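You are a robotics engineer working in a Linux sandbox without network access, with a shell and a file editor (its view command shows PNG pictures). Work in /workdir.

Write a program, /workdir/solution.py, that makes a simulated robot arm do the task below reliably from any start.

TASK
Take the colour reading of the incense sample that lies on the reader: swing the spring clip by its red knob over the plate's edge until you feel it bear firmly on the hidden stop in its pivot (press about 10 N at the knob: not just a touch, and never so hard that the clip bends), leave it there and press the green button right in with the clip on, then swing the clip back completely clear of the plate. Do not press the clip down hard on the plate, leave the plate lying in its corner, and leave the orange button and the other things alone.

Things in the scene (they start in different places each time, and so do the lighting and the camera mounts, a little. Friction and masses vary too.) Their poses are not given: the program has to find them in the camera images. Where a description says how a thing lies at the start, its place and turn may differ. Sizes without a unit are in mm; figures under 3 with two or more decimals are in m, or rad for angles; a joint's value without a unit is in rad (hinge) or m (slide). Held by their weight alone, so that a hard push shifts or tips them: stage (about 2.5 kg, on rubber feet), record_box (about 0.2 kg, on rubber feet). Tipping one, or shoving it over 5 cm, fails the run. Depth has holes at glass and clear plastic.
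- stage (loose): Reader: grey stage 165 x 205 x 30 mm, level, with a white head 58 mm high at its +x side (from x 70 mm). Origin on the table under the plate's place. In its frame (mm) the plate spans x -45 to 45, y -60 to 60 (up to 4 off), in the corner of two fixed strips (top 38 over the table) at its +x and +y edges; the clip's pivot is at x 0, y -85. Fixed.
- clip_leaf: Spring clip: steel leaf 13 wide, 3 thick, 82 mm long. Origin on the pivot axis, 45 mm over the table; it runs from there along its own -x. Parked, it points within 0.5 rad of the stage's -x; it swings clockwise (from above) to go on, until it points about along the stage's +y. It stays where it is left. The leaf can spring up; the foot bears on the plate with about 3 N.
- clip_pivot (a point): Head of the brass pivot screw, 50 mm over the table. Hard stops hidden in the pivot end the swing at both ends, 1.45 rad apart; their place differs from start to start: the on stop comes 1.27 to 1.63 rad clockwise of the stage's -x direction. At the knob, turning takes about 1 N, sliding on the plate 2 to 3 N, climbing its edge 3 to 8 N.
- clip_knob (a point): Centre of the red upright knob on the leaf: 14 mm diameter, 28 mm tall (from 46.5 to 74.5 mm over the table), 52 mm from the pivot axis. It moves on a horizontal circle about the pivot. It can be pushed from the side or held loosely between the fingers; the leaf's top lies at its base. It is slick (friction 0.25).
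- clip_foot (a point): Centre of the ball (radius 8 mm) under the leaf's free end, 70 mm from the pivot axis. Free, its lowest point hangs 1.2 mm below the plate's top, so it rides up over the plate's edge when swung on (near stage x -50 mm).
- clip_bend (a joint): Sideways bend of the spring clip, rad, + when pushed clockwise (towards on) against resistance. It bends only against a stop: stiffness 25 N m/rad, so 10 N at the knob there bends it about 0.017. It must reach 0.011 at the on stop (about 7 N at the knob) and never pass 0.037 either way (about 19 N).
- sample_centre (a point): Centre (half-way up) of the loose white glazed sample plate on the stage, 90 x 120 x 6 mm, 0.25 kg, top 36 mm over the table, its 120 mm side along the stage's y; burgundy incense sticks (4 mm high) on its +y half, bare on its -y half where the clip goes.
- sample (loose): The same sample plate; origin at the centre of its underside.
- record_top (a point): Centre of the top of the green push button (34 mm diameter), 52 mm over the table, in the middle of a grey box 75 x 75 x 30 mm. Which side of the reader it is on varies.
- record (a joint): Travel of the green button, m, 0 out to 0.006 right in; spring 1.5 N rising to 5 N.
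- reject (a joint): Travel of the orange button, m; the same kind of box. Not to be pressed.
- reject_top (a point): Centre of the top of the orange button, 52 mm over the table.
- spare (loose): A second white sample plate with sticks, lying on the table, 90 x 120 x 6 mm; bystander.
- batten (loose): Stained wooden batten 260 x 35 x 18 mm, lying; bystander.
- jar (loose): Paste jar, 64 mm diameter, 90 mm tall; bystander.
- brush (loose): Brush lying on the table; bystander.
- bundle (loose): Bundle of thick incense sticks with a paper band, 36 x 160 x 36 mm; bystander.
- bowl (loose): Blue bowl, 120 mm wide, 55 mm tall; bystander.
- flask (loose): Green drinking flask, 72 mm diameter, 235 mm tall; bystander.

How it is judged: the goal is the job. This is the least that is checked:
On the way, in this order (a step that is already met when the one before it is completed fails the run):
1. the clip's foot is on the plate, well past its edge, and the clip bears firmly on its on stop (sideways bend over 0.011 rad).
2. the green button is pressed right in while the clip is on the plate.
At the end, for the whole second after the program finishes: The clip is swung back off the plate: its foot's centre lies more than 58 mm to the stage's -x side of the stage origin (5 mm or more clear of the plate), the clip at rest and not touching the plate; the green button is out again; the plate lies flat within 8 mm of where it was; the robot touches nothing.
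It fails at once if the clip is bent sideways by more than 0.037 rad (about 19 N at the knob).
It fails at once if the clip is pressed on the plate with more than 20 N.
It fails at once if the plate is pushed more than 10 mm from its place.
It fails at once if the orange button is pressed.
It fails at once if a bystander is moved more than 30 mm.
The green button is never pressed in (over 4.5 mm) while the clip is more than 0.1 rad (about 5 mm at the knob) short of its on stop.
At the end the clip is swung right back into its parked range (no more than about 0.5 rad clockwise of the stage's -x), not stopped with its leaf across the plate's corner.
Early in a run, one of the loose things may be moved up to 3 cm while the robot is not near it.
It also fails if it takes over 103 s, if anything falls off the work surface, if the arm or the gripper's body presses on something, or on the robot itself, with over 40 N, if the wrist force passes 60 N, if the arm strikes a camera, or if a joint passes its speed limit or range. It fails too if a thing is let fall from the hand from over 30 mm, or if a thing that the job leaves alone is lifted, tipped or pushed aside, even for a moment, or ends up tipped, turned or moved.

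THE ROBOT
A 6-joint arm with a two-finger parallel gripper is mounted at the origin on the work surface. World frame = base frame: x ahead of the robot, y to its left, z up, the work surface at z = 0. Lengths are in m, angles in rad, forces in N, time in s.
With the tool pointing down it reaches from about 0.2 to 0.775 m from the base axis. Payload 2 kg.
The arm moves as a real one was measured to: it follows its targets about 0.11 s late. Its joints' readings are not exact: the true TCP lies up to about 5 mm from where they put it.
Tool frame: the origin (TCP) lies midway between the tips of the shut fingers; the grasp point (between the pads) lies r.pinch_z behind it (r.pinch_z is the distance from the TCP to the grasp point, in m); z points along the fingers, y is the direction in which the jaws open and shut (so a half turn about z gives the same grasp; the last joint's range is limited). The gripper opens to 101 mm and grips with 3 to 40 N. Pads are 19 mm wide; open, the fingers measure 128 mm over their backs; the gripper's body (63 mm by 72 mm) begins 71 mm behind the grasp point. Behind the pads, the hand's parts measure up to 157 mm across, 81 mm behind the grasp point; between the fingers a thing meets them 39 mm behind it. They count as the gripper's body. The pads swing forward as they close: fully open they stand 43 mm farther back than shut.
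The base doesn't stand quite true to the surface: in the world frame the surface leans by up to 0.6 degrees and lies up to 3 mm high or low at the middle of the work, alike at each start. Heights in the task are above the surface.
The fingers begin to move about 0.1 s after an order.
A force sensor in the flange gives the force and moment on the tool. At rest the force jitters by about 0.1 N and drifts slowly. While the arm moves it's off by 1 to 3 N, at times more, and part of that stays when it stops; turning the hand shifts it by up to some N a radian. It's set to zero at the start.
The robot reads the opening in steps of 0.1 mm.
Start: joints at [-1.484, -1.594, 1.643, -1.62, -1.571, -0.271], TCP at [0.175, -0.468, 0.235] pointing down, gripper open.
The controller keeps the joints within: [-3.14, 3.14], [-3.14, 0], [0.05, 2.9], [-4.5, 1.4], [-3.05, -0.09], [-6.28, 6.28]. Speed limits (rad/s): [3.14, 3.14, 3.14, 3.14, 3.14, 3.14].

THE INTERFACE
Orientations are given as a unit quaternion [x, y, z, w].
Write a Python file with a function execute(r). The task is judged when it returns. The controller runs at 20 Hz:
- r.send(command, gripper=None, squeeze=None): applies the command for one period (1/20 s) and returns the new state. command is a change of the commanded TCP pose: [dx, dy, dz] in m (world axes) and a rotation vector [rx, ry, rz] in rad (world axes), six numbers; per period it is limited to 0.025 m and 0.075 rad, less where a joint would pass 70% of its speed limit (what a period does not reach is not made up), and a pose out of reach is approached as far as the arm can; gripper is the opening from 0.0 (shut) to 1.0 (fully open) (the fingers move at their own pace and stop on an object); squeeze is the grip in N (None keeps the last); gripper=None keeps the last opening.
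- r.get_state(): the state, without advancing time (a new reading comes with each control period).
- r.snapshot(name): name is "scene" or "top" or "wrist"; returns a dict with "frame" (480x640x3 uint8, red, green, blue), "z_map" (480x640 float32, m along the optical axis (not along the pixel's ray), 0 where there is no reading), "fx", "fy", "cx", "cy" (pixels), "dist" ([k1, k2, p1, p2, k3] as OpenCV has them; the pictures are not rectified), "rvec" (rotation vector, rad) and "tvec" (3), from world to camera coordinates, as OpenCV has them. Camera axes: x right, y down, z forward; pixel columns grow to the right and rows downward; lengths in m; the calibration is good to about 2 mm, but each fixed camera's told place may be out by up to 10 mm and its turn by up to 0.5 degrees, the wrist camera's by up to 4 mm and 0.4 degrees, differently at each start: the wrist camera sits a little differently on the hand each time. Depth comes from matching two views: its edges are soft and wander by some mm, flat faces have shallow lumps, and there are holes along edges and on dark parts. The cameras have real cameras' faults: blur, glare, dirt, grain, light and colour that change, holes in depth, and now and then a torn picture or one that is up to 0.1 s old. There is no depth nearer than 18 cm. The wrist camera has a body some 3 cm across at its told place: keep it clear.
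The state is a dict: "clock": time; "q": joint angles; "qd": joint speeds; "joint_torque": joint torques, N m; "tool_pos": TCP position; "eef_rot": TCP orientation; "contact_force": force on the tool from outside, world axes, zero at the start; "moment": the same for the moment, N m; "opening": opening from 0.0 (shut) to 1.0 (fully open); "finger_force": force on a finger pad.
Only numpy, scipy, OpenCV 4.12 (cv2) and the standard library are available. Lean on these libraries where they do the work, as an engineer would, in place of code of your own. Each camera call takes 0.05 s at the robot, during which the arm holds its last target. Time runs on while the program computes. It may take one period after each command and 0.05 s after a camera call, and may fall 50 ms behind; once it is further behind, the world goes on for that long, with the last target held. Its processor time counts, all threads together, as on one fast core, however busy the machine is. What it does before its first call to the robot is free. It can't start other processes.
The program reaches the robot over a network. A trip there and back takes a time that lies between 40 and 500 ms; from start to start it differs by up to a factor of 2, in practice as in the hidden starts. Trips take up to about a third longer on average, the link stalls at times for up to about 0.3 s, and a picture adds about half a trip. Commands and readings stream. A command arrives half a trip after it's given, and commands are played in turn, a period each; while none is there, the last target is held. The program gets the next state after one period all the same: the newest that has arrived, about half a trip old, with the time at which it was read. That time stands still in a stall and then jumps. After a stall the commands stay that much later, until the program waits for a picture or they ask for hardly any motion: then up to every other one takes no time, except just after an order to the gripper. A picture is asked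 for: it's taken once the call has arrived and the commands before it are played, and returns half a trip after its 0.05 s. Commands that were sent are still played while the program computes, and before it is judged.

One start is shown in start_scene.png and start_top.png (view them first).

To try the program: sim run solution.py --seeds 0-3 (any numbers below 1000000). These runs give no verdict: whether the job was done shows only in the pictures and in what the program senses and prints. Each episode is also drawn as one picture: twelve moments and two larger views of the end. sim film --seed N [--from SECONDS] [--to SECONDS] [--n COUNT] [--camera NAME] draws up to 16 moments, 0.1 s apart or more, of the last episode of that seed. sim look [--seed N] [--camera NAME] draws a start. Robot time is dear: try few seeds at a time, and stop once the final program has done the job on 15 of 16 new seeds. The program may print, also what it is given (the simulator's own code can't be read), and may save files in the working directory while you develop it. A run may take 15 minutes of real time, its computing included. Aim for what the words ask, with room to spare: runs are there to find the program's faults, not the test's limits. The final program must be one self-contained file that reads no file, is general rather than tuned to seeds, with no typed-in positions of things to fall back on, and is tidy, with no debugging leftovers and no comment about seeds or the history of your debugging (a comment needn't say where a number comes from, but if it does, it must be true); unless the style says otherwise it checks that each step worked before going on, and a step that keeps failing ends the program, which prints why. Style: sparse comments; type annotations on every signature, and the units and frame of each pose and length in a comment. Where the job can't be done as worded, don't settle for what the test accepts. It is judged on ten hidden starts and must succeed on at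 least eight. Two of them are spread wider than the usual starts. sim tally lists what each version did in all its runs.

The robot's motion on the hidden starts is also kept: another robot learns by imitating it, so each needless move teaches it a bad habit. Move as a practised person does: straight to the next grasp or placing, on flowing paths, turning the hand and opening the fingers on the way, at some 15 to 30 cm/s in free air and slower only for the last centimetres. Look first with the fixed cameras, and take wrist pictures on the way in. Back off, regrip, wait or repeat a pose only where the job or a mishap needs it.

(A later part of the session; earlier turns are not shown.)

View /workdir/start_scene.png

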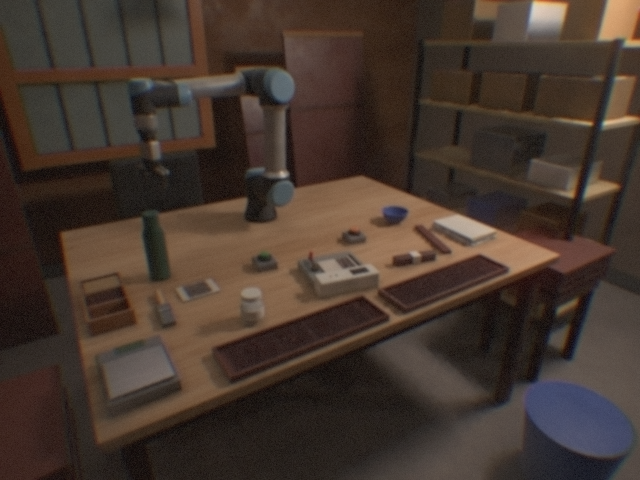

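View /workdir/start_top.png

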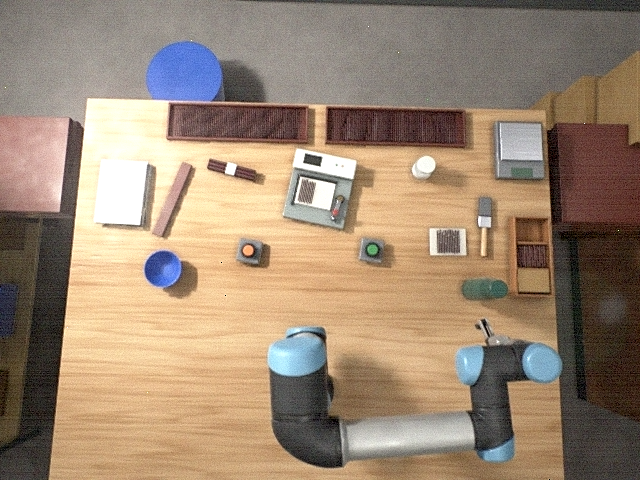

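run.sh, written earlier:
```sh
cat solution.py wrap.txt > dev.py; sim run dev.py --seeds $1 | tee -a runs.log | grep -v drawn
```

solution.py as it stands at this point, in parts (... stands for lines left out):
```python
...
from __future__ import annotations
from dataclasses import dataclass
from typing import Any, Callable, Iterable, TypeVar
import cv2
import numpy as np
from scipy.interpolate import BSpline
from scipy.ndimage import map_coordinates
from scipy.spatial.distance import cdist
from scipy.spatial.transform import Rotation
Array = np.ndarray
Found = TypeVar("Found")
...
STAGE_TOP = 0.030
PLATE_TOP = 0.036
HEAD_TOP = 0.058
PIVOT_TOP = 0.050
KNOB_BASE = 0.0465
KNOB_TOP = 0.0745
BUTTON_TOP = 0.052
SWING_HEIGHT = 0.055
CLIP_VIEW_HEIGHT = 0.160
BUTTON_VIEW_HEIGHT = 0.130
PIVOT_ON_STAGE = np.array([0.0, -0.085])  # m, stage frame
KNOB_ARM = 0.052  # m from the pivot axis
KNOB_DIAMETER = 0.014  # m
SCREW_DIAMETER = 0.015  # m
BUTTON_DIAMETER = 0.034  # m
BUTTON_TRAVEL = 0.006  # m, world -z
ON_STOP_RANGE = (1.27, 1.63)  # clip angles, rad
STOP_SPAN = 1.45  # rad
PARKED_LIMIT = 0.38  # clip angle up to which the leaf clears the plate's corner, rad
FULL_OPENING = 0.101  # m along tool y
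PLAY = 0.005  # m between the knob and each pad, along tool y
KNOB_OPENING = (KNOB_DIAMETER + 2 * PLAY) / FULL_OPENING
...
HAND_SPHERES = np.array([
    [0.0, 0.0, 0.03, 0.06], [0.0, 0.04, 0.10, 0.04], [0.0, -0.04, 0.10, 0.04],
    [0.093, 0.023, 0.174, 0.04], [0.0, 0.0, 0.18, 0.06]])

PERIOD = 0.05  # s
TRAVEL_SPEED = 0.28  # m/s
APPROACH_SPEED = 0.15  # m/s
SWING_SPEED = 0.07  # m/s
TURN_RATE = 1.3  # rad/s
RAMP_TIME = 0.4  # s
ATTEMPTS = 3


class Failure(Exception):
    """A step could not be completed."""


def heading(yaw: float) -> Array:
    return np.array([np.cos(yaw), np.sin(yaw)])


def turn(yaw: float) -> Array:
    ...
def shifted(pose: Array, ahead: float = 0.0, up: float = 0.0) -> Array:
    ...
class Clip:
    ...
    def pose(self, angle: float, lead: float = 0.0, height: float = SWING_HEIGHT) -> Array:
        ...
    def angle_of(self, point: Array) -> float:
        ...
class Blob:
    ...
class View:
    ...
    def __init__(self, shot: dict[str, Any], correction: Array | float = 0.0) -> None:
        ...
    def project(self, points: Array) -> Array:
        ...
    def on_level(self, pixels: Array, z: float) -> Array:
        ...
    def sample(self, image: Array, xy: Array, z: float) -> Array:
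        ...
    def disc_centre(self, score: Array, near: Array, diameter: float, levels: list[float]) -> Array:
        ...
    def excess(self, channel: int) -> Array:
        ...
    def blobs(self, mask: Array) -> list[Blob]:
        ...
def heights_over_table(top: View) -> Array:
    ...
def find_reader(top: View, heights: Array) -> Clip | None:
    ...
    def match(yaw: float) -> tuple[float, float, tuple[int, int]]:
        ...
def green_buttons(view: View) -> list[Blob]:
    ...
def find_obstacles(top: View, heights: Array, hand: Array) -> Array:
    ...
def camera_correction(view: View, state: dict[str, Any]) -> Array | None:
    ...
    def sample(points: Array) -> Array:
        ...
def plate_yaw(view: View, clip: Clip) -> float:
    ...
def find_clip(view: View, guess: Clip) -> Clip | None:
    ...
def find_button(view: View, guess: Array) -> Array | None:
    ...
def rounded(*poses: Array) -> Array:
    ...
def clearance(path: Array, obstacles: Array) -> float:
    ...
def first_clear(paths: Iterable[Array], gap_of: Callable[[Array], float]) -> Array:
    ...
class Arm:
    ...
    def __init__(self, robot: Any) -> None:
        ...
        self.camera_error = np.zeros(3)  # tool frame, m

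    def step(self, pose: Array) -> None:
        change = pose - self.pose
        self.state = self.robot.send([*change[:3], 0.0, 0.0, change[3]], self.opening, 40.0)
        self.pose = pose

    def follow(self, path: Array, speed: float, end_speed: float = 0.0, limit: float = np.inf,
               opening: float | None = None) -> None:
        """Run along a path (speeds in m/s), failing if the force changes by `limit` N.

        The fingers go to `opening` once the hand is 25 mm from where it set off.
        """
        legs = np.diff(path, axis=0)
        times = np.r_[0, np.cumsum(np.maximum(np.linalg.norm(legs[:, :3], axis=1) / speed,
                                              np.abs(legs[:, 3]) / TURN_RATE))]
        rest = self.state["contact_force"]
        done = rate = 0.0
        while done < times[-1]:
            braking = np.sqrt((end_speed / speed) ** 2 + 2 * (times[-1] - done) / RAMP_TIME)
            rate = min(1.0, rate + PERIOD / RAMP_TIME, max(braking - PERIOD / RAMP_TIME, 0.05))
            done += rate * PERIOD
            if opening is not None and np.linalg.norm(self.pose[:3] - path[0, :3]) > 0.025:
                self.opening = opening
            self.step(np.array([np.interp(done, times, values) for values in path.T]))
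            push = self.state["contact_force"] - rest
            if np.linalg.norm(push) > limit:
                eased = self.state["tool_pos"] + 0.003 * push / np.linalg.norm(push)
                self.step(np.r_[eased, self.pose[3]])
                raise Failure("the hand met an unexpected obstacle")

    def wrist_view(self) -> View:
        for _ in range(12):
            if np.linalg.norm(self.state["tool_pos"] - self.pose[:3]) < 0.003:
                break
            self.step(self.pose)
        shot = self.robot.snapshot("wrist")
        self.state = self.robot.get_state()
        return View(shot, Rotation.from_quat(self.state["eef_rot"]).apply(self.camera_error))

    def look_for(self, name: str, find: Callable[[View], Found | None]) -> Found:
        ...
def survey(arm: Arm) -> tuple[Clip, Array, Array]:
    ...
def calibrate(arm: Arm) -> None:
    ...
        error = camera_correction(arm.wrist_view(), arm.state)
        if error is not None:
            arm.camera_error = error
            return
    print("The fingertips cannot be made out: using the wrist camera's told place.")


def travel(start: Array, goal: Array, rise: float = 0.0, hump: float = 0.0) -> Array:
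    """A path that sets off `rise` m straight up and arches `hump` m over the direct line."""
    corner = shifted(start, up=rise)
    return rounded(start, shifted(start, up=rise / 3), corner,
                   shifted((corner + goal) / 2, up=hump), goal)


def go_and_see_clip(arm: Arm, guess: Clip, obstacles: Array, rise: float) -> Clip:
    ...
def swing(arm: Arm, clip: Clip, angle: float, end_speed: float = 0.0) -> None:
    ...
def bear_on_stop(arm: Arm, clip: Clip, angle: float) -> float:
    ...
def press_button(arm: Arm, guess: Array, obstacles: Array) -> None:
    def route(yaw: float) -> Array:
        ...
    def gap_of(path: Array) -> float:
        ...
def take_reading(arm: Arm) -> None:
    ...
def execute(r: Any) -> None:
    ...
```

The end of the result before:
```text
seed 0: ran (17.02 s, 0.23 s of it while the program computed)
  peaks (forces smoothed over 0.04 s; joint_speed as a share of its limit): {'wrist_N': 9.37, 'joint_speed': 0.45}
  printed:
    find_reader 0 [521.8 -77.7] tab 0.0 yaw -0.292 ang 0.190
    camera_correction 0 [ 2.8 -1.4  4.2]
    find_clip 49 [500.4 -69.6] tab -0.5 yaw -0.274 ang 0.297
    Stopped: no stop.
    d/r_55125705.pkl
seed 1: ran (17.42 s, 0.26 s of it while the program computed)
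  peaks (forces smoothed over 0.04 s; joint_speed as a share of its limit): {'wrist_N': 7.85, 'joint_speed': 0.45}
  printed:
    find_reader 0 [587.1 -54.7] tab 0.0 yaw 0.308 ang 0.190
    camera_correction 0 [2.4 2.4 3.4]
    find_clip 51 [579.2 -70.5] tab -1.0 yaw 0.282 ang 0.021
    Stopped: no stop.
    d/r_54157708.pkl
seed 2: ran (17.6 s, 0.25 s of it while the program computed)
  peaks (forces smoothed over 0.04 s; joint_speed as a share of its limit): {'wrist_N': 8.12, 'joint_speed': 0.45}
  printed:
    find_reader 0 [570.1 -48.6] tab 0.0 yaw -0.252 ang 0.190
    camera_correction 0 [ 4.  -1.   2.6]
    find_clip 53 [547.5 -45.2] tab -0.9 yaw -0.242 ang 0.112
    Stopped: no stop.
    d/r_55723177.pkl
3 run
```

```bash
cd /workdir; cat > tr.py <<'E'
import pickle,sys
from solution import *
import solution
class U(pickle.Unpickler):
    def find_class(s,m,n): return Clip if n=='Clip' else super().find_class(m,n)
def load(f): return U(open(f,'rb')).load()
if __name__=='__main__':
    L=load(sys.argv[1]); c=[e[2] for e in L['ev'] if e[0]=='find_clip' and e[2]][0]
    for i in range(*map(int,sys.argv[2:])):
        if i>=len(L['log']):break
        cmd,s=L['log'][i]; T=Rotation.from_quat(s['eef_rot']).inv(); F=T.apply(s['contact_force']);M=T.apply(s['moment'])
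        print(i,'%.2f cmd %.2f act %.2f z %.1f %.1f F %5.1f %5.1f %5.1f Mx %.2f ff %.1f op %.3f'%(s['clock'],c.angle_of(cmd)*52,c.angle_of(s['tool_pos'])*52,cmd[2]*1e3,s['tool_pos'][2]*1e3,*F,M[0],s['finger_force'],s['opening']))
E
python3 tr.py d/r_55125705.pkl 62 160; python3 tr.py d/r_55125705.pkl 160 300 20; python3 tr.py d/r_54157708.pkl 70 190 3;python3 tr.py d/r_55723177.pkl 70 190 3; tail -5 runs.log
```

```text
62 3.92 cmd 15.44 act 15.51 z 85.7 114.1 F  -6.3   3.7   0.3 Mx -0.14 ff 0.0 op 0.238
63 3.96 cmd 15.44 act 15.50 z 79.0 109.3 F  -5.8   3.4  -0.0 Mx -0.14 ff 0.0 op 0.238
64 4.02 cmd 15.44 act 15.50 z 73.1 100.7 F  -6.4   2.5  -0.5 Mx -0.11 ff 0.0 op 0.238
65 4.07 cmd 15.44 act 15.49 z 68.2 93.3 F  -4.8   4.0  -1.2 Mx -0.13 ff 0.0 op 0.238
66 4.12 cmd 15.44 act 15.48 z 64.1 86.2 F  -3.2   4.3   0.1 Mx -0.14 ff 0.0 op 0.238
67 4.17 cmd 15.44 act 15.44 z 60.8 79.6 F  -4.7   4.6   0.7 Mx -0.14 ff 0.0 op 0.238
68 4.22 cmd 15.44 act 15.43 z 58.3 73.7 F  -3.5   3.7  -0.3 Mx -0.11 ff 0.0 op 0.238
69 4.28 cmd 15.44 act 15.42 z 56.6 68.0 F  -4.5   3.5   0.1 Mx -0.14 ff 0.0 op 0.238
70 4.32 cmd 15.44 act 15.42 z 55.5 64.6 F  -5.2   3.5   1.0 Mx -0.14 ff 0.0 op 0.238
71 4.37 cmd 15.44 act 15.42 z 55.1 61.3 F  -5.5   4.4   1.4 Mx -0.16 ff 0.0 op 0.238
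72 4.42 cmd 15.44 act 15.41 z 54.7 58.8 F  -5.6   3.5   0.7 Mx -0.13 ff 0.0 op 0.238
73 4.47 cmd 15.44 act 15.41 z 54.5 57.1 F  -4.5   3.3   0.4 Mx -0.13 ff 0.0 op 0.238
74 4.52 cmd 15.88 act 15.41 z 54.5 55.9 F  -4.6   4.0  -0.1 Mx -0.14 ff 0.0 op 0.238
75 4.57 cmd 16.75 act 15.42 z 54.5 55.2 F  -4.4   3.7  -0.1 Mx -0.14 ff 0.0 op 0.238
76 4.62 cmd 18.06 act 15.45 z 54.5 54.8 F  -4.8   4.3  -0.2 Mx -0.15 ff 0.0 op 0.238
77 4.67 cmd 19.81 act 15.63 z 54.5 54.6 F  -4.9   4.5   0.3 Mx -0.16 ff 0.0 op 0.238
78 4.72 cmd 21.94 act 16.25 z 54.5 54.6 F  -4.9   3.9  -0.2 Mx -0.16 ff 0.0 op 0.238
79 4.76 cmd 24.47 act 16.84 z 54.5 54.5 F  -4.5   4.4   0.5 Mx -0.18 ff 0.0 op 0.238
80 4.82 cmd 27.43 act 18.33 z 54.5 54.5 F  -4.6   4.3   0.5 Mx -0.18 ff 0.0 op 0.238
81 4.87 cmd 30.81 act 20.05 z 54.5 54.5 F  -4.4   5.1   0.1 Mx -0.34 ff 0.3 op 0.238
82 4.92 cmd 34.19 act 22.05 z 54.5 54.5 F  -4.3   4.7  -0.3 Mx -0.61 ff 0.7 op 0.238
83 4.97 cmd 37.57 act 24.57 z 54.5 54.5 F  -4.2   5.6  -0.5 Mx -0.65 ff 0.7 op 0.238
84 5.03 cmd 40.95 act 28.00 z 54.5 54.5 F  -3.2   5.0   0.1 Mx -0.62 ff 0.7 op 0.238
85 5.07 cmd 44.33 act 30.70 z 54.5 54.5 F  -2.3   5.3   1.7 Mx -0.59 ff 0.7 op 0.238
86 5.11 cmd 47.71 act 33.45 z 54.5 54.5 F  -3.3   5.7   1.6 Mx -0.58 ff 0.7 op 0.238
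87 5.17 cmd 51.09 act 37.37 z 54.5 54.5 F  -0.5   6.2   1.1 Mx -0.56 ff 0.7 op 0.238
88 5.22 cmd 54.10 act 41.31 z 54.5 54.5 F   0.6   2.9   0.1 Mx -0.51 ff 0.7 op 0.238
89 5.27 cmd 56.72 act 44.11 z 54.5 54.5 F   0.8   3.1   0.1 Mx -0.52 ff 0.7 op 0.238
90 5.32 cmd 58.95 act 47.49 z 54.5 54.5 F  -0.2   2.4   2.4 Mx -0.50 ff 0.7 op 0.238
91 5.37 cmd 60.80 act 50.66 z 54.5 54.5 F  -0.4   4.3  -1.8 Mx -1.06 ff 1.6 op 0.238
92 5.42 cmd 62.28 act 53.51 z 54.5 54.5 F  -0.3   4.4   0.2 Mx -1.09 ff 1.6 op 0.238
93 5.47 cmd 63.39 act 56.56 z 54.5 54.5 F   0.6   2.6  -0.5 Mx -0.83 ff 1.3 op 0.238
94 5.52 cmd 64.15 act 58.41 z 54.5 54.5 F   2.1   3.1  -1.4 Mx -0.77 ff 1.2 op 0.238
95 5.57 cmd 64.61 act 60.27 z 54.5 54.5 F   1.7   2.4  -0.7 Mx -0.72 ff 1.1 op 0.238
96 5.62 cmd 64.78 act 61.99 z 54.5 54.5 F   0.8   1.7   0.2 Mx -0.69 ff 1.1 op 0.238
97 5.67 cmd 64.78 act 62.91 z 54.5 54.5 F   1.6  -0.0  -1.0 Mx -0.64 ff 1.1 op 0.238
98 5.72 cmd 64.88 act 63.72 z 54.5 54.4 F   2.3   0.3  -0.3 Mx -0.65 ff 1.1 op 0.238
99 5.78 cmd 65.40 act 64.24 z 54.5 54.4 F   1.4   1.0  -0.5 Mx -0.65 ff 1.0 op 0.238
100 5.83 cmd 65.92 act 64.45 z 54.5 54.4 F   1.1   1.0   0.0 Mx -0.63 ff 1.0 op 0.238
101 5.87 cmd 66.25 act 64.58 z 54.5 54.4 F   1.1   0.5  -0.2 Mx -0.60 ff 0.9 op 0.238
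102 5.92 cmd 66.42 act 64.84 z 54.5 54.4 F   2.0   0.5  -0.1 Mx -0.61 ff 1.0 op 0.238
103 5.97 cmd 66.65 act 65.24 z 54.5 54.4 F   2.0   0.3  -0.7 Mx -0.61 ff 1.0 op 0.238
104 6.02 cmd 67.08 act 65.65 z 54.5 54.4 F   0.7   0.7   0.1 Mx -0.60 ff 1.0 op 0.238
105 6.07 cmd 67.42 act 65.96 z 54.5 54.4 F   0.7   0.4  -0.0 Mx -0.59 ff 1.0 op 0.238
106 6.12 cmd 67.78 act 66.21 z 54.5 54.4 F   0.8   0.7   0.7 Mx -0.61 ff 1.0 op 0.238
107 6.16 cmd 67.98 act 66.46 z 54.5 54.4 F   0.9   0.7   0.2 Mx -0.61 ff 1.0 op 0.238
108 6.22 cmd 68.24 act 66.85 z 54.5 54.4 F   2.6   0.1   0.1 Mx -0.58 ff 1.0 op 0.238
109 6.26 cmd 68.73 act 67.16 z 54.5 54.4 F   1.9   0.7   0.5 Mx -0.62 ff 1.0 op 0.238
110 6.33 cmd 68.93 act 67.54 z 54.5 54.4 F   1.4   0.5  -0.4 Mx -0.59 ff 1.0 op 0.238
111 6.37 cmd 69.35 act 67.78 z 54.5 54.4 F   1.6   0.1   0.1 Mx -0.58 ff 1.0 op 0.238
112 6.42 cmd 69.67 act 68.18 z 54.5 54.4 F   1.6   0.8   0.1 Mx -0.59 ff 1.0 op 0.238
113 6.47 cmd 69.93 act 68.44 z 54.5 54.4 F   1.6   0.8  -0.3 Mx -0.60 ff 1.0 op 0.238
114 6.52 cmd 70.21 act 68.76 z 54.5 54.4 F   2.0   0.8   0.1 Mx -0.59 ff 1.0 op 0.238
115 6.58 cmd 70.54 act 69.19 z 54.5 54.4 F   1.6   0.5   0.0 Mx -0.59 ff 1.0 op 0.238
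116 6.62 cmd 71.02 act 69.47 z 54.5 54.4 F   1.5   0.6  -0.3 Mx -0.58 ff 1.0 op 0.238
117 6.67 cmd 71.28 act 69.77 z 54.5 54.4 F   1.1   0.2  -0.3 Mx -0.58 ff 1.0 op 0.238
118 6.71 cmd 71.66 act 69.96 z 54.5 54.4 F   1.0  -0.5  -0.0 Mx -0.56 ff 1.0 op 0.238
119 6.77 cmd 71.97 act 70.40 z 54.5 54.4 F   1.7   0.4   0.6 Mx -0.59 ff 1.0 op 0.238
120 6.82 cmd 72.23 act 70.75 z 54.5 54.4 F   1.6   0.4   0.5 Mx -0.62 ff 1.0 op 0.238
121 6.87 cmd 72.58 act 71.10 z 54.5 54.4 F   0.9   0.4   0.0 Mx -0.60 ff 1.0 op 0.238
122 6.92 cmd 72.92 act 71.42 z 54.5 54.4 F   1.3   0.5  -0.7 Mx -0.58 ff 1.0 op 0.238
123 6.97 cmd 73.22 act 71.77 z 54.5 54.4 F   1.4   0.1  -0.5 Mx -0.59 ff 1.0 op 0.238
124 7.02 cmd 73.63 act 72.04 z 54.5 54.4 F   1.8   0.1   0.3 Mx -0.58 ff 1.0 op 0.238
125 7.07 cmd 73.90 act 72.37 z 54.5 54.4 F   1.8   0.2   0.0 Mx -0.59 ff 1.0 op 0.238
126 7.11 cmd 74.21 act 72.63 z 54.5 54.4 F   1.1   0.3  -0.2 Mx -0.59 ff 1.0 op 0.238
127 7.17 cmd 74.44 act 73.05 z 54.5 54.4 F   1.1  -0.6  -1.1 Mx -0.56 ff 1.0 op 0.238
128 7.22 cmd 74.96 act 73.37 z 54.5 54.4 F   0.9  -0.6   0.2 Mx -0.54 ff 1.0 op 0.238
129 7.27 cmd 75.33 act 73.68 z 54.5 54.4 F   1.1  -0.7   0.3 Mx -0.54 ff 1.0 op 0.238
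130 7.31 cmd 75.65 act 73.94 z 54.5 54.4 F   2.2  -1.3   0.4 Mx -0.54 ff 1.0 op 0.238
131 7.38 cmd 76.03 act 74.39 z 54.5 54.4 F   2.0  -1.3   0.0 Mx -0.56 ff 1.0 op 0.238
132 7.42 cmd 76.47 act 74.71 z 54.5 54.4 F   2.3  -0.4   0.2 Mx -0.55 ff 1.0 op 0.238
133 7.47 cmd 76.56 act 75.10 z 54.5 54.4 F   2.2  -1.4   0.5 Mx -0.53 ff 1.0 op 0.238
134 7.52 cmd 77.08 act 75.45 z 54.5 54.4 F   1.6  -1.7  -0.0 Mx -0.53 ff 1.0 op 0.238
135 7.57 cmd 77.47 act 75.84 z 54.5 54.4 F   1.3  -1.6   0.1 Mx -0.52 ff 1.0 op 0.238
136 7.61 cmd 77.83 act 76.09 z 54.5 54.4 F   1.4  -1.5   0.4 Mx -0.53 ff 1.0 op 0.238
137 7.67 cmd 77.99 act 76.46 z 54.5 54.4 F   1.2  -1.4   0.7 Mx -0.53 ff 1.0 op 0.238
138 7.72 cmd 78.29 act 76.86 z 54.5 54.4 F   1.2  -1.7   0.6 Mx -0.54 ff 1.0 op 0.238
139 7.76 cmd 78.73 act 77.17 z 54.5 54.4 F   1.2  -1.7   0.0 Mx -0.51 ff 1.0 op 0.238
140 7.82 cmd 79.02 act 77.54 z 54.5 54.4 F   1.5  -1.8   0.2 Mx -0.52 ff 1.0 op 0.238
141 7.87 cmd 79.41 act 77.80 z 54.5 54.4 F   1.7  -2.0  -0.5 Mx -0.51 ff 1.0 op 0.238
142 7.92 cmd 79.68 act 78.13 z 54.5 54.4 F   0.7  -1.7  -0.2 Mx -0.52 ff 1.0 op 0.238
143 7.97 cmd 79.95 act 78.49 z 54.5 54.4 F   2.2  -1.4  -0.1 Mx -0.53 ff 1.0 op 0.238
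144 8.02 cmd 80.23 act 78.83 z 54.5 54.4 F   2.3  -1.6  -0.3 Mx -0.51 ff 1.0 op 0.238
145 8.06 cmd 80.62 act 79.11 z 54.5 54.4 F   1.5  -2.2   0.1 Mx -0.50 ff 1.0 op 0.238
146 8.12 cmd 81.00 act 79.45 z 54.5 54.4 F   1.6  -1.7  -0.3 Mx -0.52 ff 1.0 op 0.238
147 8.17 cmd 81.26 act 79.75 z 54.5 54.4 F   1.9  -1.4  -0.2 Mx -0.52 ff 1.0 op 0.238
148 8.21 cmd 81.49 act 80.00 z 54.5 54.4 F   2.0  -1.1  -0.8 Mx -0.53 ff 1.0 op 0.238
149 8.27 cmd 81.68 act 80.40 z 54.5 54.4 F   2.1  -1.5  -0.3 Mx -0.53 ff 1.0 op 0.238
150 8.32 cmd 82.16 act 80.73 z 54.5 54.4 F   2.2  -1.5  -0.8 Mx -0.52 ff 1.0 op 0.238
151 8.38 cmd 82.50 act 81.06 z 54.5 54.4 F   2.8  -1.7  -0.1 Mx -0.51 ff 0.9 op 0.238
152 8.43 cmd 82.86 act 81.31 z 54.5 54.4 F   2.4  -1.5  -0.6 Mx -0.54 ff 1.0 op 0.238
153 8.47 cmd 83.09 act 81.56 z 54.5 54.4 F   2.4  -1.8  -0.3 Mx -0.51 ff 1.0 op 0.238
154 8.52 cmd 83.41 act 81.92 z 54.5 54.4 F   1.9  -1.9  -0.1 Mx -0.51 ff 1.0 op 0.238
155 8.57 cmd 83.80 act 82.28 z 54.5 54.4 F   1.8  -2.4   0.0 Mx -0.50 ff 1.0 op 0.238
156 8.62 cmd 84.24 act 82.60 z 54.5 54.4 F   3.0  -2.3   0.4 Mx -0.49 ff 1.0 op 0.238
157 8.67 cmd 84.52 act 82.89 z 54.5 54.4 F   2.6  -1.4   0.2 Mx -0.65 ff 1.1 op 0.238
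158 8.72 cmd 84.66 act 83.16 z 54.5 54.4 F   2.5  -1.2  -1.2 Mx -0.90 ff 1.6 op 0.238
159 8.77 cmd 84.91 act 83.45 z 54.5 54.4 F   2.3  -1.0  -1.0 Mx -1.21 ff 2.0 op 0.238
160 8.82 cmd 85.15 act 83.75 z 54.5 54.4 F   2.1   0.9  -1.4 Mx -1.47 ff 2.4 op 0.238
180 9.82 cmd 85.55 act 84.77 z 54.5 54.2 F   4.1   3.8  -4.0 Mx -2.52 ff 4.0 op 0.239
200 10.81 cmd 85.55 act 84.77 z 54.5 54.2 F   4.2   3.8  -4.3 Mx -2.52 ff 4.0 op 0.239
220 11.82 cmd 85.56 act 84.79 z 54.5 54.3 F   4.2   3.7  -4.3 Mx -2.53 ff 4.0 op 0.239
240 12.82 cmd 85.56 act 84.80 z 54.5 54.3 F   4.2   3.8  -3.9 Mx -2.53 ff 4.0 op 0.239
260 13.81 cmd 85.56 act 84.78 z 54.5 54.3 F   4.3   4.1  -4.1 Mx -2.54 ff 4.1 op 0.239
280 14.81 cmd 85.57 act 84.79 z 54.5 54.3 F   4.2   3.7  -4.2 Mx -2.54 ff 4.1 op 0.239
70 4.36 cmd 1.10 act 1.12 z 58.0 74.9 F   4.7  -7.6  -0.2 Mx 0.04 ff 0.0 op 0.238
73 4.50 cmd 1.10 act 1.14 z 54.6 62.2 F   4.5  -7.4  -0.7 Mx 0.03 ff 0.0 op 0.238
76 4.64 cmd 1.53 act 1.14 z 54.0 56.2 F   4.0  -7.2  -0.7 Mx 0.03 ff 0.0 op 0.238
79 4.82 cmd 5.46 act 1.30 z 54.0 54.2 F   4.2  -8.1  -0.4 Mx 0.01 ff 0.0 op 0.238
82 4.95 cmd 13.08 act 3.27 z 54.0 54.0 F   3.6  -6.6  -0.0 Mx 0.01 ff 0.0 op 0.238
85 5.11 cmd 23.22 act 9.30 z 54.0 54.0 F   3.4  -6.1  -0.6 Mx -0.42 ff 0.7 op 0.238
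88 5.26 cmd 33.36 act 18.52 z 54.0 54.1 F   2.7  -6.4   2.2 Mx -0.41 ff 0.7 op 0.238
91 5.41 cmd 43.50 act 28.63 z 54.0 54.1 F   1.2  -3.6   1.1 Mx -0.42 ff 0.7 op 0.238
94 5.57 cmd 53.38 act 39.34 z 54.0 54.1 F   3.1  -5.1  -1.1 Mx -0.42 ff 0.7 op 0.238
97 5.72 cmd 60.37 act 49.28 z 54.0 54.1 F  -0.2  -0.2   0.1 Mx -1.01 ff 1.6 op 0.238
100 5.86 cmd 63.99 act 57.12 z 54.0 54.1 F   1.0  -0.4  -0.8 Mx -0.74 ff 1.2 op 0.238
103 6.01 cmd 64.78 act 62.28 z 54.0 54.0 F   0.2  -0.3  -0.5 Mx -0.64 ff 1.0 op 0.238
106 6.16 cmd 65.64 act 64.33 z 54.0 54.0 F   0.0  -0.5   0.3 Mx -0.61 ff 0.9 op 0.238
109 6.31 cmd 66.43 act 64.97 z 54.0 54.0 F  -0.2   0.1   0.2 Mx -0.59 ff 0.9 op 0.238
112 6.46 cmd 67.35 act 65.90 z 54.0 54.0 F  -0.0   0.1  -0.0 Mx -0.63 ff 0.9 op 0.238
115 6.60 cmd 68.37 act 66.69 z 54.0 54.0 F   0.5  -0.9   0.1 Mx -0.58 ff 0.9 op 0.238
118 6.75 cmd 69.11 act 67.66 z 54.0 54.0 F   0.5  -0.2  -0.4 Mx -0.60 ff 0.9 op 0.238
121 6.92 cmd 70.27 act 68.61 z 54.0 54.0 F  -0.2  -0.1   0.1 Mx -0.60 ff 0.9 op 0.238
124 7.06 cmd 70.93 act 69.58 z 54.0 54.0 F   1.2  -0.1   0.0 Mx -0.60 ff 0.9 op 0.238
127 7.21 cmd 71.84 act 70.41 z 54.0 54.0 F   0.5   1.2  -0.2 Mx -0.60 ff 0.9 op 0.238
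130 7.36 cmd 72.51 act 71.23 z 54.0 54.0 F   0.3   1.5  -1.0 Mx -0.60 ff 0.9 op 0.238
133 7.51 cmd 73.37 act 71.92 z 54.0 54.0 F   0.1   1.4  -0.9 Mx -0.60 ff 0.9 op 0.238
136 7.66 cmd 74.33 act 72.76 z 54.0 54.0 F   0.7   1.1  -0.6 Mx -0.60 ff 0.9 op 0.238
139 7.81 cmd 75.26 act 73.66 z 54.0 54.0 F   0.3   0.4  -1.2 Mx -0.60 ff 0.9 op 0.238
142 7.96 cmd 76.12 act 74.67 z 54.0 54.0 F   1.1   0.4  -0.8 Mx -0.60 ff 0.9 op 0.238
145 8.11 cmd 77.05 act 75.57 z 54.0 54.0 F   0.4   0.8  -1.0 Mx -0.60 ff 0.9 op 0.238
148 8.26 cmd 78.02 act 76.54 z 54.0 54.0 F  -0.0   1.5  -0.4 Mx -0.60 ff 0.9 op 0.238
151 8.41 cmd 78.68 act 77.43 z 54.0 54.0 F   0.0   1.1  -0.6 Mx -0.62 ff 0.9 op 0.238
154 8.56 cmd 79.64 act 78.13 z 54.0 54.0 F   0.1   1.8  -0.5 Mx -0.64 ff 0.9 op 0.238
157 8.71 cmd 80.56 act 79.08 z 54.0 54.0 F   0.5   1.7  -0.5 Mx -0.62 ff 0.9 op 0.238
160 8.86 cmd 81.43 act 79.92 z 54.0 54.0 F   0.4   2.0  -1.3 Mx -0.63 ff 0.9 op 0.238
163 9.01 cmd 82.23 act 80.85 z 54.0 54.0 F   0.3   1.7   0.2 Mx -0.61 ff 0.9 op 0.238
166 9.16 cmd 83.10 act 81.63 z 54.0 54.0 F   1.2   1.8  -1.2 Mx -0.62 ff 0.9 op 0.238
169 9.31 cmd 84.17 act 82.63 z 54.0 54.0 F  -0.6   1.6  -0.3 Mx -0.62 ff 0.9 op 0.238
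172 9.46 cmd 84.54 act 83.35 z 54.0 54.0 F   0.6   4.0  -1.1 Mx -1.33 ff 2.0 op 0.238
175 9.62 cmd 84.98 act 83.91 z 54.0 53.9 F  -0.0   5.5  -3.2 Mx -1.83 ff 2.8 op 0.238
178 9.77 cmd 85.07 act 84.20 z 54.0 53.9 F   0.3   6.7  -4.2 Mx -2.17 ff 3.3 op 0.239
181 9.92 cmd 85.07 act 84.35 z 54.0 53.9 F   0.4   8.1  -3.6 Mx -2.35 ff 3.5 op 0.239
184 10.06 cmd 85.07 act 84.40 z 54.0 53.9 F   0.5   7.9  -3.4 Mx -2.31 ff 3.5 op 0.239
187 10.22 cmd 85.07 act 84.40 z 54.0 53.9 F   0.6   7.6  -3.2 Mx -2.32 ff 3.5 op 0.239
70 4.49 cmd 5.83 act 5.94 z 64.2 91.5 F  -2.0  -2.5  -0.4 Mx -0.03 ff 0.0 op 0.238
73 4.64 cmd 5.83 act 5.83 z 56.4 73.1 F   0.3  -1.1  -0.7 Mx -0.03 ff 0.0 op 0.238
76 4.77 cmd 5.83 act 5.82 z 54.4 62.4 F   0.3  -2.0   0.6 Mx -0.02 ff 0.0 op 0.238
79 4.93 cmd 7.15 act 5.80 z 54.1 55.7 F  -0.6  -1.1  -0.0 Mx -0.02 ff 0.0 op 0.238
82 5.08 cmd 12.33 act 6.01 z 54.1 54.3 F  -0.3  -1.6   0.0 Mx -0.05 ff 0.0 op 0.238
85 5.22 cmd 21.20 act 8.24 z 54.1 54.1 F  -0.7  -0.4   0.2 Mx -0.06 ff 0.0 op 0.238
88 5.38 cmd 31.34 act 14.48 z 54.1 54.1 F  -2.3   0.1   0.3 Mx -0.52 ff 0.7 op 0.238
91 5.54 cmd 41.48 act 24.92 z 54.1 54.1 F  -2.2   2.2  -1.2 Mx -0.52 ff 0.8 op 0.238
94 5.69 cmd 51.59 act 35.03 z 54.1 54.1 F  -0.6   0.5   0.2 Mx -0.51 ff 0.8 op 0.238
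97 5.83 cmd 59.27 act 44.62 z 54.1 54.1 F  -0.8   0.9  -0.4 Mx -0.51 ff 0.8 op 0.238
100 5.99 cmd 63.53 act 54.40 z 54.1 54.1 F   0.4   3.0  -0.7 Mx -0.87 ff 1.3 op 0.238
103 6.13 cmd 64.78 act 60.57 z 54.1 54.1 F   1.7   2.9  -0.8 Mx -0.70 ff 1.1 op 0.238
106 6.28 cmd 64.97 act 63.81 z 54.1 54.1 F   2.0   2.3  -0.1 Mx -0.61 ff 1.0 op 0.238
109 6.42 cmd 66.25 act 64.53 z 54.1 54.1 F   1.6   2.2  -0.1 Mx -0.59 ff 0.9 op 0.238
112 6.58 cmd 66.77 act 65.25 z 54.1 54.1 F   1.7   2.4   0.5 Mx -0.59 ff 0.9 op 0.238
115 6.74 cmd 67.76 act 66.11 z 54.1 54.1 F   1.3   1.7  -0.1 Mx -0.59 ff 0.9 op 0.238
118 6.88 cmd 68.44 act 66.83 z 54.1 54.1 F   1.3   1.9  -1.4 Mx -0.61 ff 0.9 op 0.238
121 7.03 cmd 69.19 act 67.75 z 54.1 54.1 F   1.2   2.8  -0.9 Mx -0.60 ff 0.9 op 0.238
124 7.17 cmd 70.16 act 68.45 z 54.1 54.1 F   0.9   2.6  -0.8 Mx -0.61 ff 0.9 op 0.238
127 7.33 cmd 70.64 act 69.24 z 54.1 54.1 F   0.8   3.3   0.0 Mx -0.59 ff 0.9 op 0.238
130 7.48 cmd 71.69 act 70.01 z 54.1 54.1 F   0.9   2.9  -0.1 Mx -0.59 ff 0.9 op 0.238
133 7.62 cmd 72.35 act 70.74 z 54.1 54.1 F   1.6   2.9  -0.6 Mx -0.60 ff 0.9 op 0.238
136 7.78 cmd 73.20 act 71.64 z 54.1 54.1 F   1.1   3.3   0.2 Mx -0.59 ff 0.9 op 0.238
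139 7.93 cmd 73.94 act 72.41 z 54.1 54.1 F   2.1   2.9  -0.5 Mx -0.61 ff 0.9 op 0.238
142 8.09 cmd 74.80 act 73.22 z 54.1 54.1 F   1.0   2.7  -1.6 Mx -0.61 ff 0.9 op 0.238
145 8.23 cmd 75.45 act 74.01 z 54.1 54.1 F   1.3   3.1  -0.7 Mx -0.59 ff 0.9 op 0.238
148 8.38 cmd 76.42 act 74.79 z 54.1 54.1 F   1.5   2.6  -0.8 Mx -0.61 ff 0.9 op 0.238
151 8.54 cmd 77.28 act 75.63 z 54.1 54.1 F   1.6   2.2  -0.1 Mx -0.61 ff 0.9 op 0.238
154 8.69 cmd 78.00 act 76.52 z 54.1 54.0 F   2.0   2.7  -0.2 Mx -0.60 ff 0.9 op 0.238
157 8.84 cmd 79.00 act 77.31 z 54.1 54.0 F   1.9   2.3  -1.0 Mx -0.62 ff 0.9 op 0.238
160 8.99 cmd 79.40 act 78.04 z 54.1 54.0 F   1.6   5.1  -2.5 Mx -1.40 ff 2.1 op 0.238
163 9.14 cmd 79.51 act 78.58 z 54.1 54.0 F   2.6   6.3  -2.6 Mx -1.88 ff 2.9 op 0.239
166 9.28 cmd 79.63 act 78.76 z 54.1 54.0 F   2.8   7.0  -2.8 Mx -2.08 ff 3.2 op 0.239
169 9.43 cmd 79.67 act 78.90 z 54.1 53.9 F   2.1   7.7  -3.6 Mx -2.25 ff 3.4 op 0.239
172 9.59 cmd 79.67 act 78.98 z 54.1 53.9 F   2.9   8.2  -3.6 Mx -2.26 ff 3.4 op 0.239
175 9.74 cmd 79.67 act 79.00 z 54.1 53.9 F   2.8   8.0  -3.8 Mx -2.31 ff 3.5 op 0.239
178 9.88 cmd 79.69 act 78.99 z 54.1 53.9 F   3.0   8.2  -3.7 Mx -2.31 ff 3.5 op 0.239
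181 10.03 cmd 79.69 act 79.00 z 54.1 53.9 F   2.7   8.3  -4.2 Mx -2.33 ff 3.5 op 0.239
184 10.18 cmd 79.69 act 78.99 z 54.1 53.9 F   3.0   8.3  -3.9 Mx -2.32 ff 3.5 op 0.239
187 10.34 cmd 79.69 act 79.00 z 54.1 53.9 F   2.9   8.4  -4.0 Mx -2.33 ff 3.5 op 0.239
    d/r_55723177.pkl
seed 0 drawn, picture: /workdir/pics/film_17_0.png
seed 1 drawn, picture: /workdir/pics/film_17_1.png
seed 2 drawn, picture: /workdir/pics/film_17_2.png
3 run
```

```bash
cd /workdir; python3 - <<'E'
s=open('solution.py').read()
s=s.replace('''ATTEMPTS = 3
''','''FEELING_SPEED = 0.016  # m/s
CREEP_SPEED = 0.0015  # m/s
ATTEMPTS = 3

STOP_FORCE = 10.0  # N at the knob
STOP_STIFFNESS = 3000.0  # N/m of clip and hand together, at the knob
BUTTON_FORCE = 10.0  # N, twice the spring's force when right in
BUTTON_STIFFNESS = 6000.0  # N/m, sets how far a command may run ahead of the hand
COLLISION_FORCE = 12.0  # N
''')
s=s.replace('''    """A step could not be completed."""
''','''    """The job cannot go on."""


class Mishap(Failure):
    """A step went wrong but may be tried again."""
''')
a=s.index("    def follow(");b=s.index("        legs = np.diff")
s=s[:a]+'''    def pad_push(self) -> float:
        """Force (N) of a thing on one pad: the robot reports the mean of the two pads."""
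        return 2 * self.state["finger_force"] if self.opening > 0 else 0.0

    def follow(self, path: Array, speed: float, end_speed: float = 0.0, guarded: bool = False,
               opening: float | None = None) -> None:
        """Run along a path of poses; speeds in m/s.

        The fingers go to `opening` once the hand is 35 mm from where it set off.
        """
'''+s[b:]
s=s.replace('path[0, :3]) > 0.025','path[0, :3]) > 0.035').replace('        rest = self.state["contact_force"]\n','        rest = self.state["contact_force"][2]\n')
a=s.index('            push = self.state["contact_force"] - rest');b=s.index("    def wrist_view")
s=s[:a]+'''            force = max(self.state["contact_force"][2] - rest, self.pad_push())
            if guarded and force > COLLISION_FORCE:
                self.follow(rounded(self.pose, np.r_[self.state["tool_pos"], self.pose[3]]),
                            TRAVEL_SPEED)
                raise Mishap("the hand met an unexpected obstacle")

'''+s[b:]
s=s[:s.index("def travel(")]+'''def lift_off(pose: Array, free: Array) -> list[Array]:
    """Poses that lead from `pose` out of contact at `free` and straight up."""
    return [pose, shifted(free, up=0.001), shifted(free, up=0.025), shifted(free, up=0.08)]


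def go_and_see_clip(arm: Arm, start: list[Array], guess: Clip, obstacles: Array) -> Clip:
    goal = guess.pose(guess.angle, height=CLIP_VIEW_HEIGHT)
    paths = (rounded(*start, shifted(0.7 * start[-1] + 0.3 * goal, up=arch), goal)
             for arch in (0.0, 0.04, 0.08, 0.14, 0.2))
    arm.follow(first_clear(paths, lambda path: clearance(path[20:], obstacles)), TRAVEL_SPEED,
               opening=KNOB_OPENING)
    return arm.look_for("clip", lambda view: find_clip(view, guess))


def swing(arm: Arm, clip: Clip, angle: float, end_speed: float = 0.0) -> None:
    """Come down astride the knob and carry it round to a clip angle (rad)."""
    seat = clip.pose(clip.angle)
    arm.follow(rounded(arm.pose, shifted(seat, up=0.06), shifted(seat, up=0.03), seat),
               APPROACH_SPEED, FEELING_SPEED, guarded=True)
    lead = PLAY * np.sign(angle - clip.angle)
    arc = [clip.pose(a, lead) for a in np.linspace(clip.angle, angle, 60)]
    arm.follow(np.array([seat, *arc]), SWING_SPEED, end_speed, guarded=True)


def bear_on_stop(arm: Arm, clip: Clip, angle: float) -> float:
    """Push on from a clip angle until the stop bears STOP_FORCE; returns the stop's angle (rad).

    The command runs ahead of the last reading only by the give that the missing force
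    would take up, so a late reading cannot lead to an overload.
    """
    for _ in range(round(8.0 / PERIOD)):
        push = arm.pad_push()
        reached = clip.angle_of(arm.state["tool_pos"]) - np.arctan2(PLAY, KNOB_ARM)
        if push >= STOP_FORCE:
            stop = reached - push / STOP_STIFFNESS / KNOB_ARM
            if stop < ON_STOP_RANGE[0] - 0.12:
                raise Mishap("the clip jammed short of its stop")
            return float(stop)
        if reached > ON_STOP_RANGE[1] + 0.2:
            break
        give = (1.3 * STOP_FORCE - push) / STOP_STIFFNESS  # m at the knob
        room = (max(reached, ON_STOP_RANGE[0] - 0.03) - angle) * KNOB_ARM + give
        angle += np.clip(room, CREEP_SPEED * PERIOD, FEELING_SPEED * PERIOD) / KNOB_ARM
        arm.step(clip.pose(angle, PLAY))
    raise Mishap("the stop was not felt")


def put_clip_on(arm: Arm, clip: Clip, obstacles: Array) -> Clip:
    start = [arm.pose]
    for _ in range(ATTEMPTS):
        clip = go_and_see_clip(arm, start, clip, obstacles)
        near_stop = max(ON_STOP_RANGE[0] - 0.06, clip.angle + 0.001)
        try:
            swing(arm, clip, near_stop, FEELING_SPEED)
            clip.angle = bear_on_stop(arm, clip, near_stop)
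            return clip
        except Mishap as mishap:
            print(f"Putting the clip on: {mishap}.")
            start = lift_off(arm.pose, arm.pose)
    raise Failure("the clip could not be brought onto its stop")


def go_and_see_button(arm: Arm, start: list[Array], guess: Array, obstacles: Array) -> Array:
    """Go over the button, turning no more than tall things demand; returns its top (world, m)."""
    def route(yaw: float) -> Array:
        goal = shifted(np.r_[guess[:2], BUTTON_VIEW_HEIGHT, yaw], ahead=-0.02)
        return rounded(*start, 0.7 * start[-1] + 0.3 * goal, goal)

    def gap_of(path: Array) -> float:
        pressing = np.r_[guess, path[-1, 3]]
        return min(clearance(path, obstacles), clearance(pressing[None], obstacles))

    paths = (route(arm.pose[3] + change) for change in sorted(0.3 * np.arange(-4, 9), key=abs))
    arm.follow(first_clear(paths, gap_of), TRAVEL_SPEED, opening=0.0)
    return arm.look_for("green button", lambda view: find_button(view, guess))


def push_button_in(arm: Arm, top: Array) -> None:
    """Press the button whose top is at `top` (world, m) until it bottoms out."""
    touching = np.r_[top, arm.pose[3]]
    arm.follow(rounded(arm.pose, shifted(touching, up=0.04), shifted(touching, up=0.003)),
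               APPROACH_SPEED, FEELING_SPEED, guarded=True)
    rest = arm.state["contact_force"][2]
    firm = 0
    for _ in range(round(5.0 / PERIOD)):
        push = arm.state["contact_force"][2] - rest
        z = arm.state["tool_pos"][2]
        firm = firm + 1 if push >= BUTTON_FORCE else 0
        if firm >= 2:
            if z > top[2] + 0.002:
                raise Mishap("the button did not give")
            return
        if z < top[2] - BUTTON_TRAVEL - 0.01:
            break
        give = (1.5 * BUTTON_FORCE - push) / BUTTON_STIFFNESS  # m
        room = arm.pose[2] - min(z, top[2]) + give
        arm.step(shifted(arm.pose, up=-np.clip(room, CREEP_SPEED * PERIOD, FEELING_SPEED * PERIOD)))
    raise Mishap("the button was not felt to bottom out")


def press_button(arm: Arm, clip: Clip, button: Array, obstacles: Array) -> None:
    free = clip.pose(clip.angle)
    for _ in range(ATTEMPTS):
        button = go_and_see_button(arm, lift_off(arm.pose, free), button, obstacles)
        try:
            push_button_in(arm, button)
            return
        except Mishap as mishap:
            print(f"Pressing the button: {mishap}.")
            free = arm.pose
    raise Failure("the green button could not be pressed right in")


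def park_clip(arm: Arm, clip: Clip, obstacles: Array) -> None:
    clip = go_and_see_clip(arm, lift_off(arm.pose, arm.pose), clip, obstacles)
    parked = max(clip.angle - STOP_SPAN + 0.07, 0.0)
    for _ in range(ATTEMPTS):
        try:
            swing(arm, clip, parked)
            free = clip.pose(parked)
        except Mishap as mishap:
            print(f"Parking the clip: {mishap}.")
            free = arm.pose
        arm.follow(rounded(*lift_off(arm.pose, free)), TRAVEL_SPEED)
        clip = arm.look_for("clip", lambda view: find_clip(view, clip))
        if clip.angle < PARKED_LIMIT:
            return
    raise Failure("the clip could not be swung clear of the plate")


def execute(r: Any) -> None:
    arm = Arm(r)
    try:
        calibrate(arm)
        clip, button, obstacles = survey(arm)
        clip = put_clip_on(arm, clip, obstacles)
        press_button(arm, clip, button, obstacles)
        park_clip(arm, clip, obstacles)
        print("Reading taken and clip parked.")
    except Failure as failure:
        print(f"Stopped: {failure}.")
        if arm.pose[2] < KNOB_TOP + 0.01:
            arm.follow(rounded(*lift_off(arm.pose, arm.pose)), APPROACH_SPEED)
'''
open('solution.py','w').write(s)
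E
sh run.sh 0-2
```

```text
seed 0: ran (18.73 s, 0.38 s of it while the program computed)
  peaks (forces smoothed over 0.04 s; joint_speed as a share of its limit): {'wrist_N': 22.46, 'joint_speed': 0.46}
  printed:
    camera_correction 0 [ 2.8 -1.4  4.2]
    find_reader 0 [520.2 -69.7] tab 0.0 yaw -0.312 ang 0.190
    find_clip 50 [500.5 -69.5] tab -0.6 yaw -0.275 ang 0.294
    bear_on_stop 128 1.480760828162838
    find_button 164 [ 469.3 -304.9   49.3]
    find_clip 243 [501.6 -70.7] tab -0.7 yaw -0.275 ang 1.471
    find_clip 317 [500.  -69.2] tab -0.8 yaw -0.275 ang 0.104
    Reading taken and clip parked.
    d/r_37138164.pkl
seed 1: ran (20.25 s, 0.35 s of it while the program computed)
  peaks (forces smoothed over 0.04 s; joint_speed as a share of its limit): {'wrist_N': 15.88, 'joint_speed': 0.45}
  printed:
    camera_correction 0 [2.4 2.4 3.4]
    find_reader 0 [585.4 -55.2] tab 0.0 yaw 0.288 ang 0.190
    find_clip 52 [579.1 -70.5] tab -1.1 yaw 0.281 ang 0.020
    bear_on_stop 137 1.4816474027818824
    find_button 184 [598.1 352.9  51.5]
    find_clip 272 [580.4 -70.8] tab -1.1 yaw 0.281 ang 1.469
    find_clip 346 [578.9 -70.7] tab -1.2 yaw 0.281 ang 0.105
    Reading taken and clip parked.
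    d/r_37138182.pkl
seed 2: ran (20.17 s, 0.3 s of it while the program computed)
  peaks (forces smoothed over 0.04 s; joint_speed as a share of its limit): {'wrist_N': 23.11, 'joint_speed': 0.45}
  printed:
    camera_correction 0 [ 4.  -1.   2.6]
    find_reader 0 [571.7 -49. ] tab 0.0 yaw -0.232 ang 0.190
    find_clip 53 [547.6 -45.2] tab -0.8 yaw -0.239 ang 0.115
    bear_on_stop 131 1.3792145447244202
    find_button 176 [ 449.1 -355.1   49.6]
    find_clip 264 [548. -45.] tab -0.7 yaw -0.239 ang 1.367
    find_clip 340 [547.4 -45. ] tab -1.1 yaw -0.239 ang 0.015
    Reading taken and clip parked.
    d/r_37138110.pkl
3 run
```

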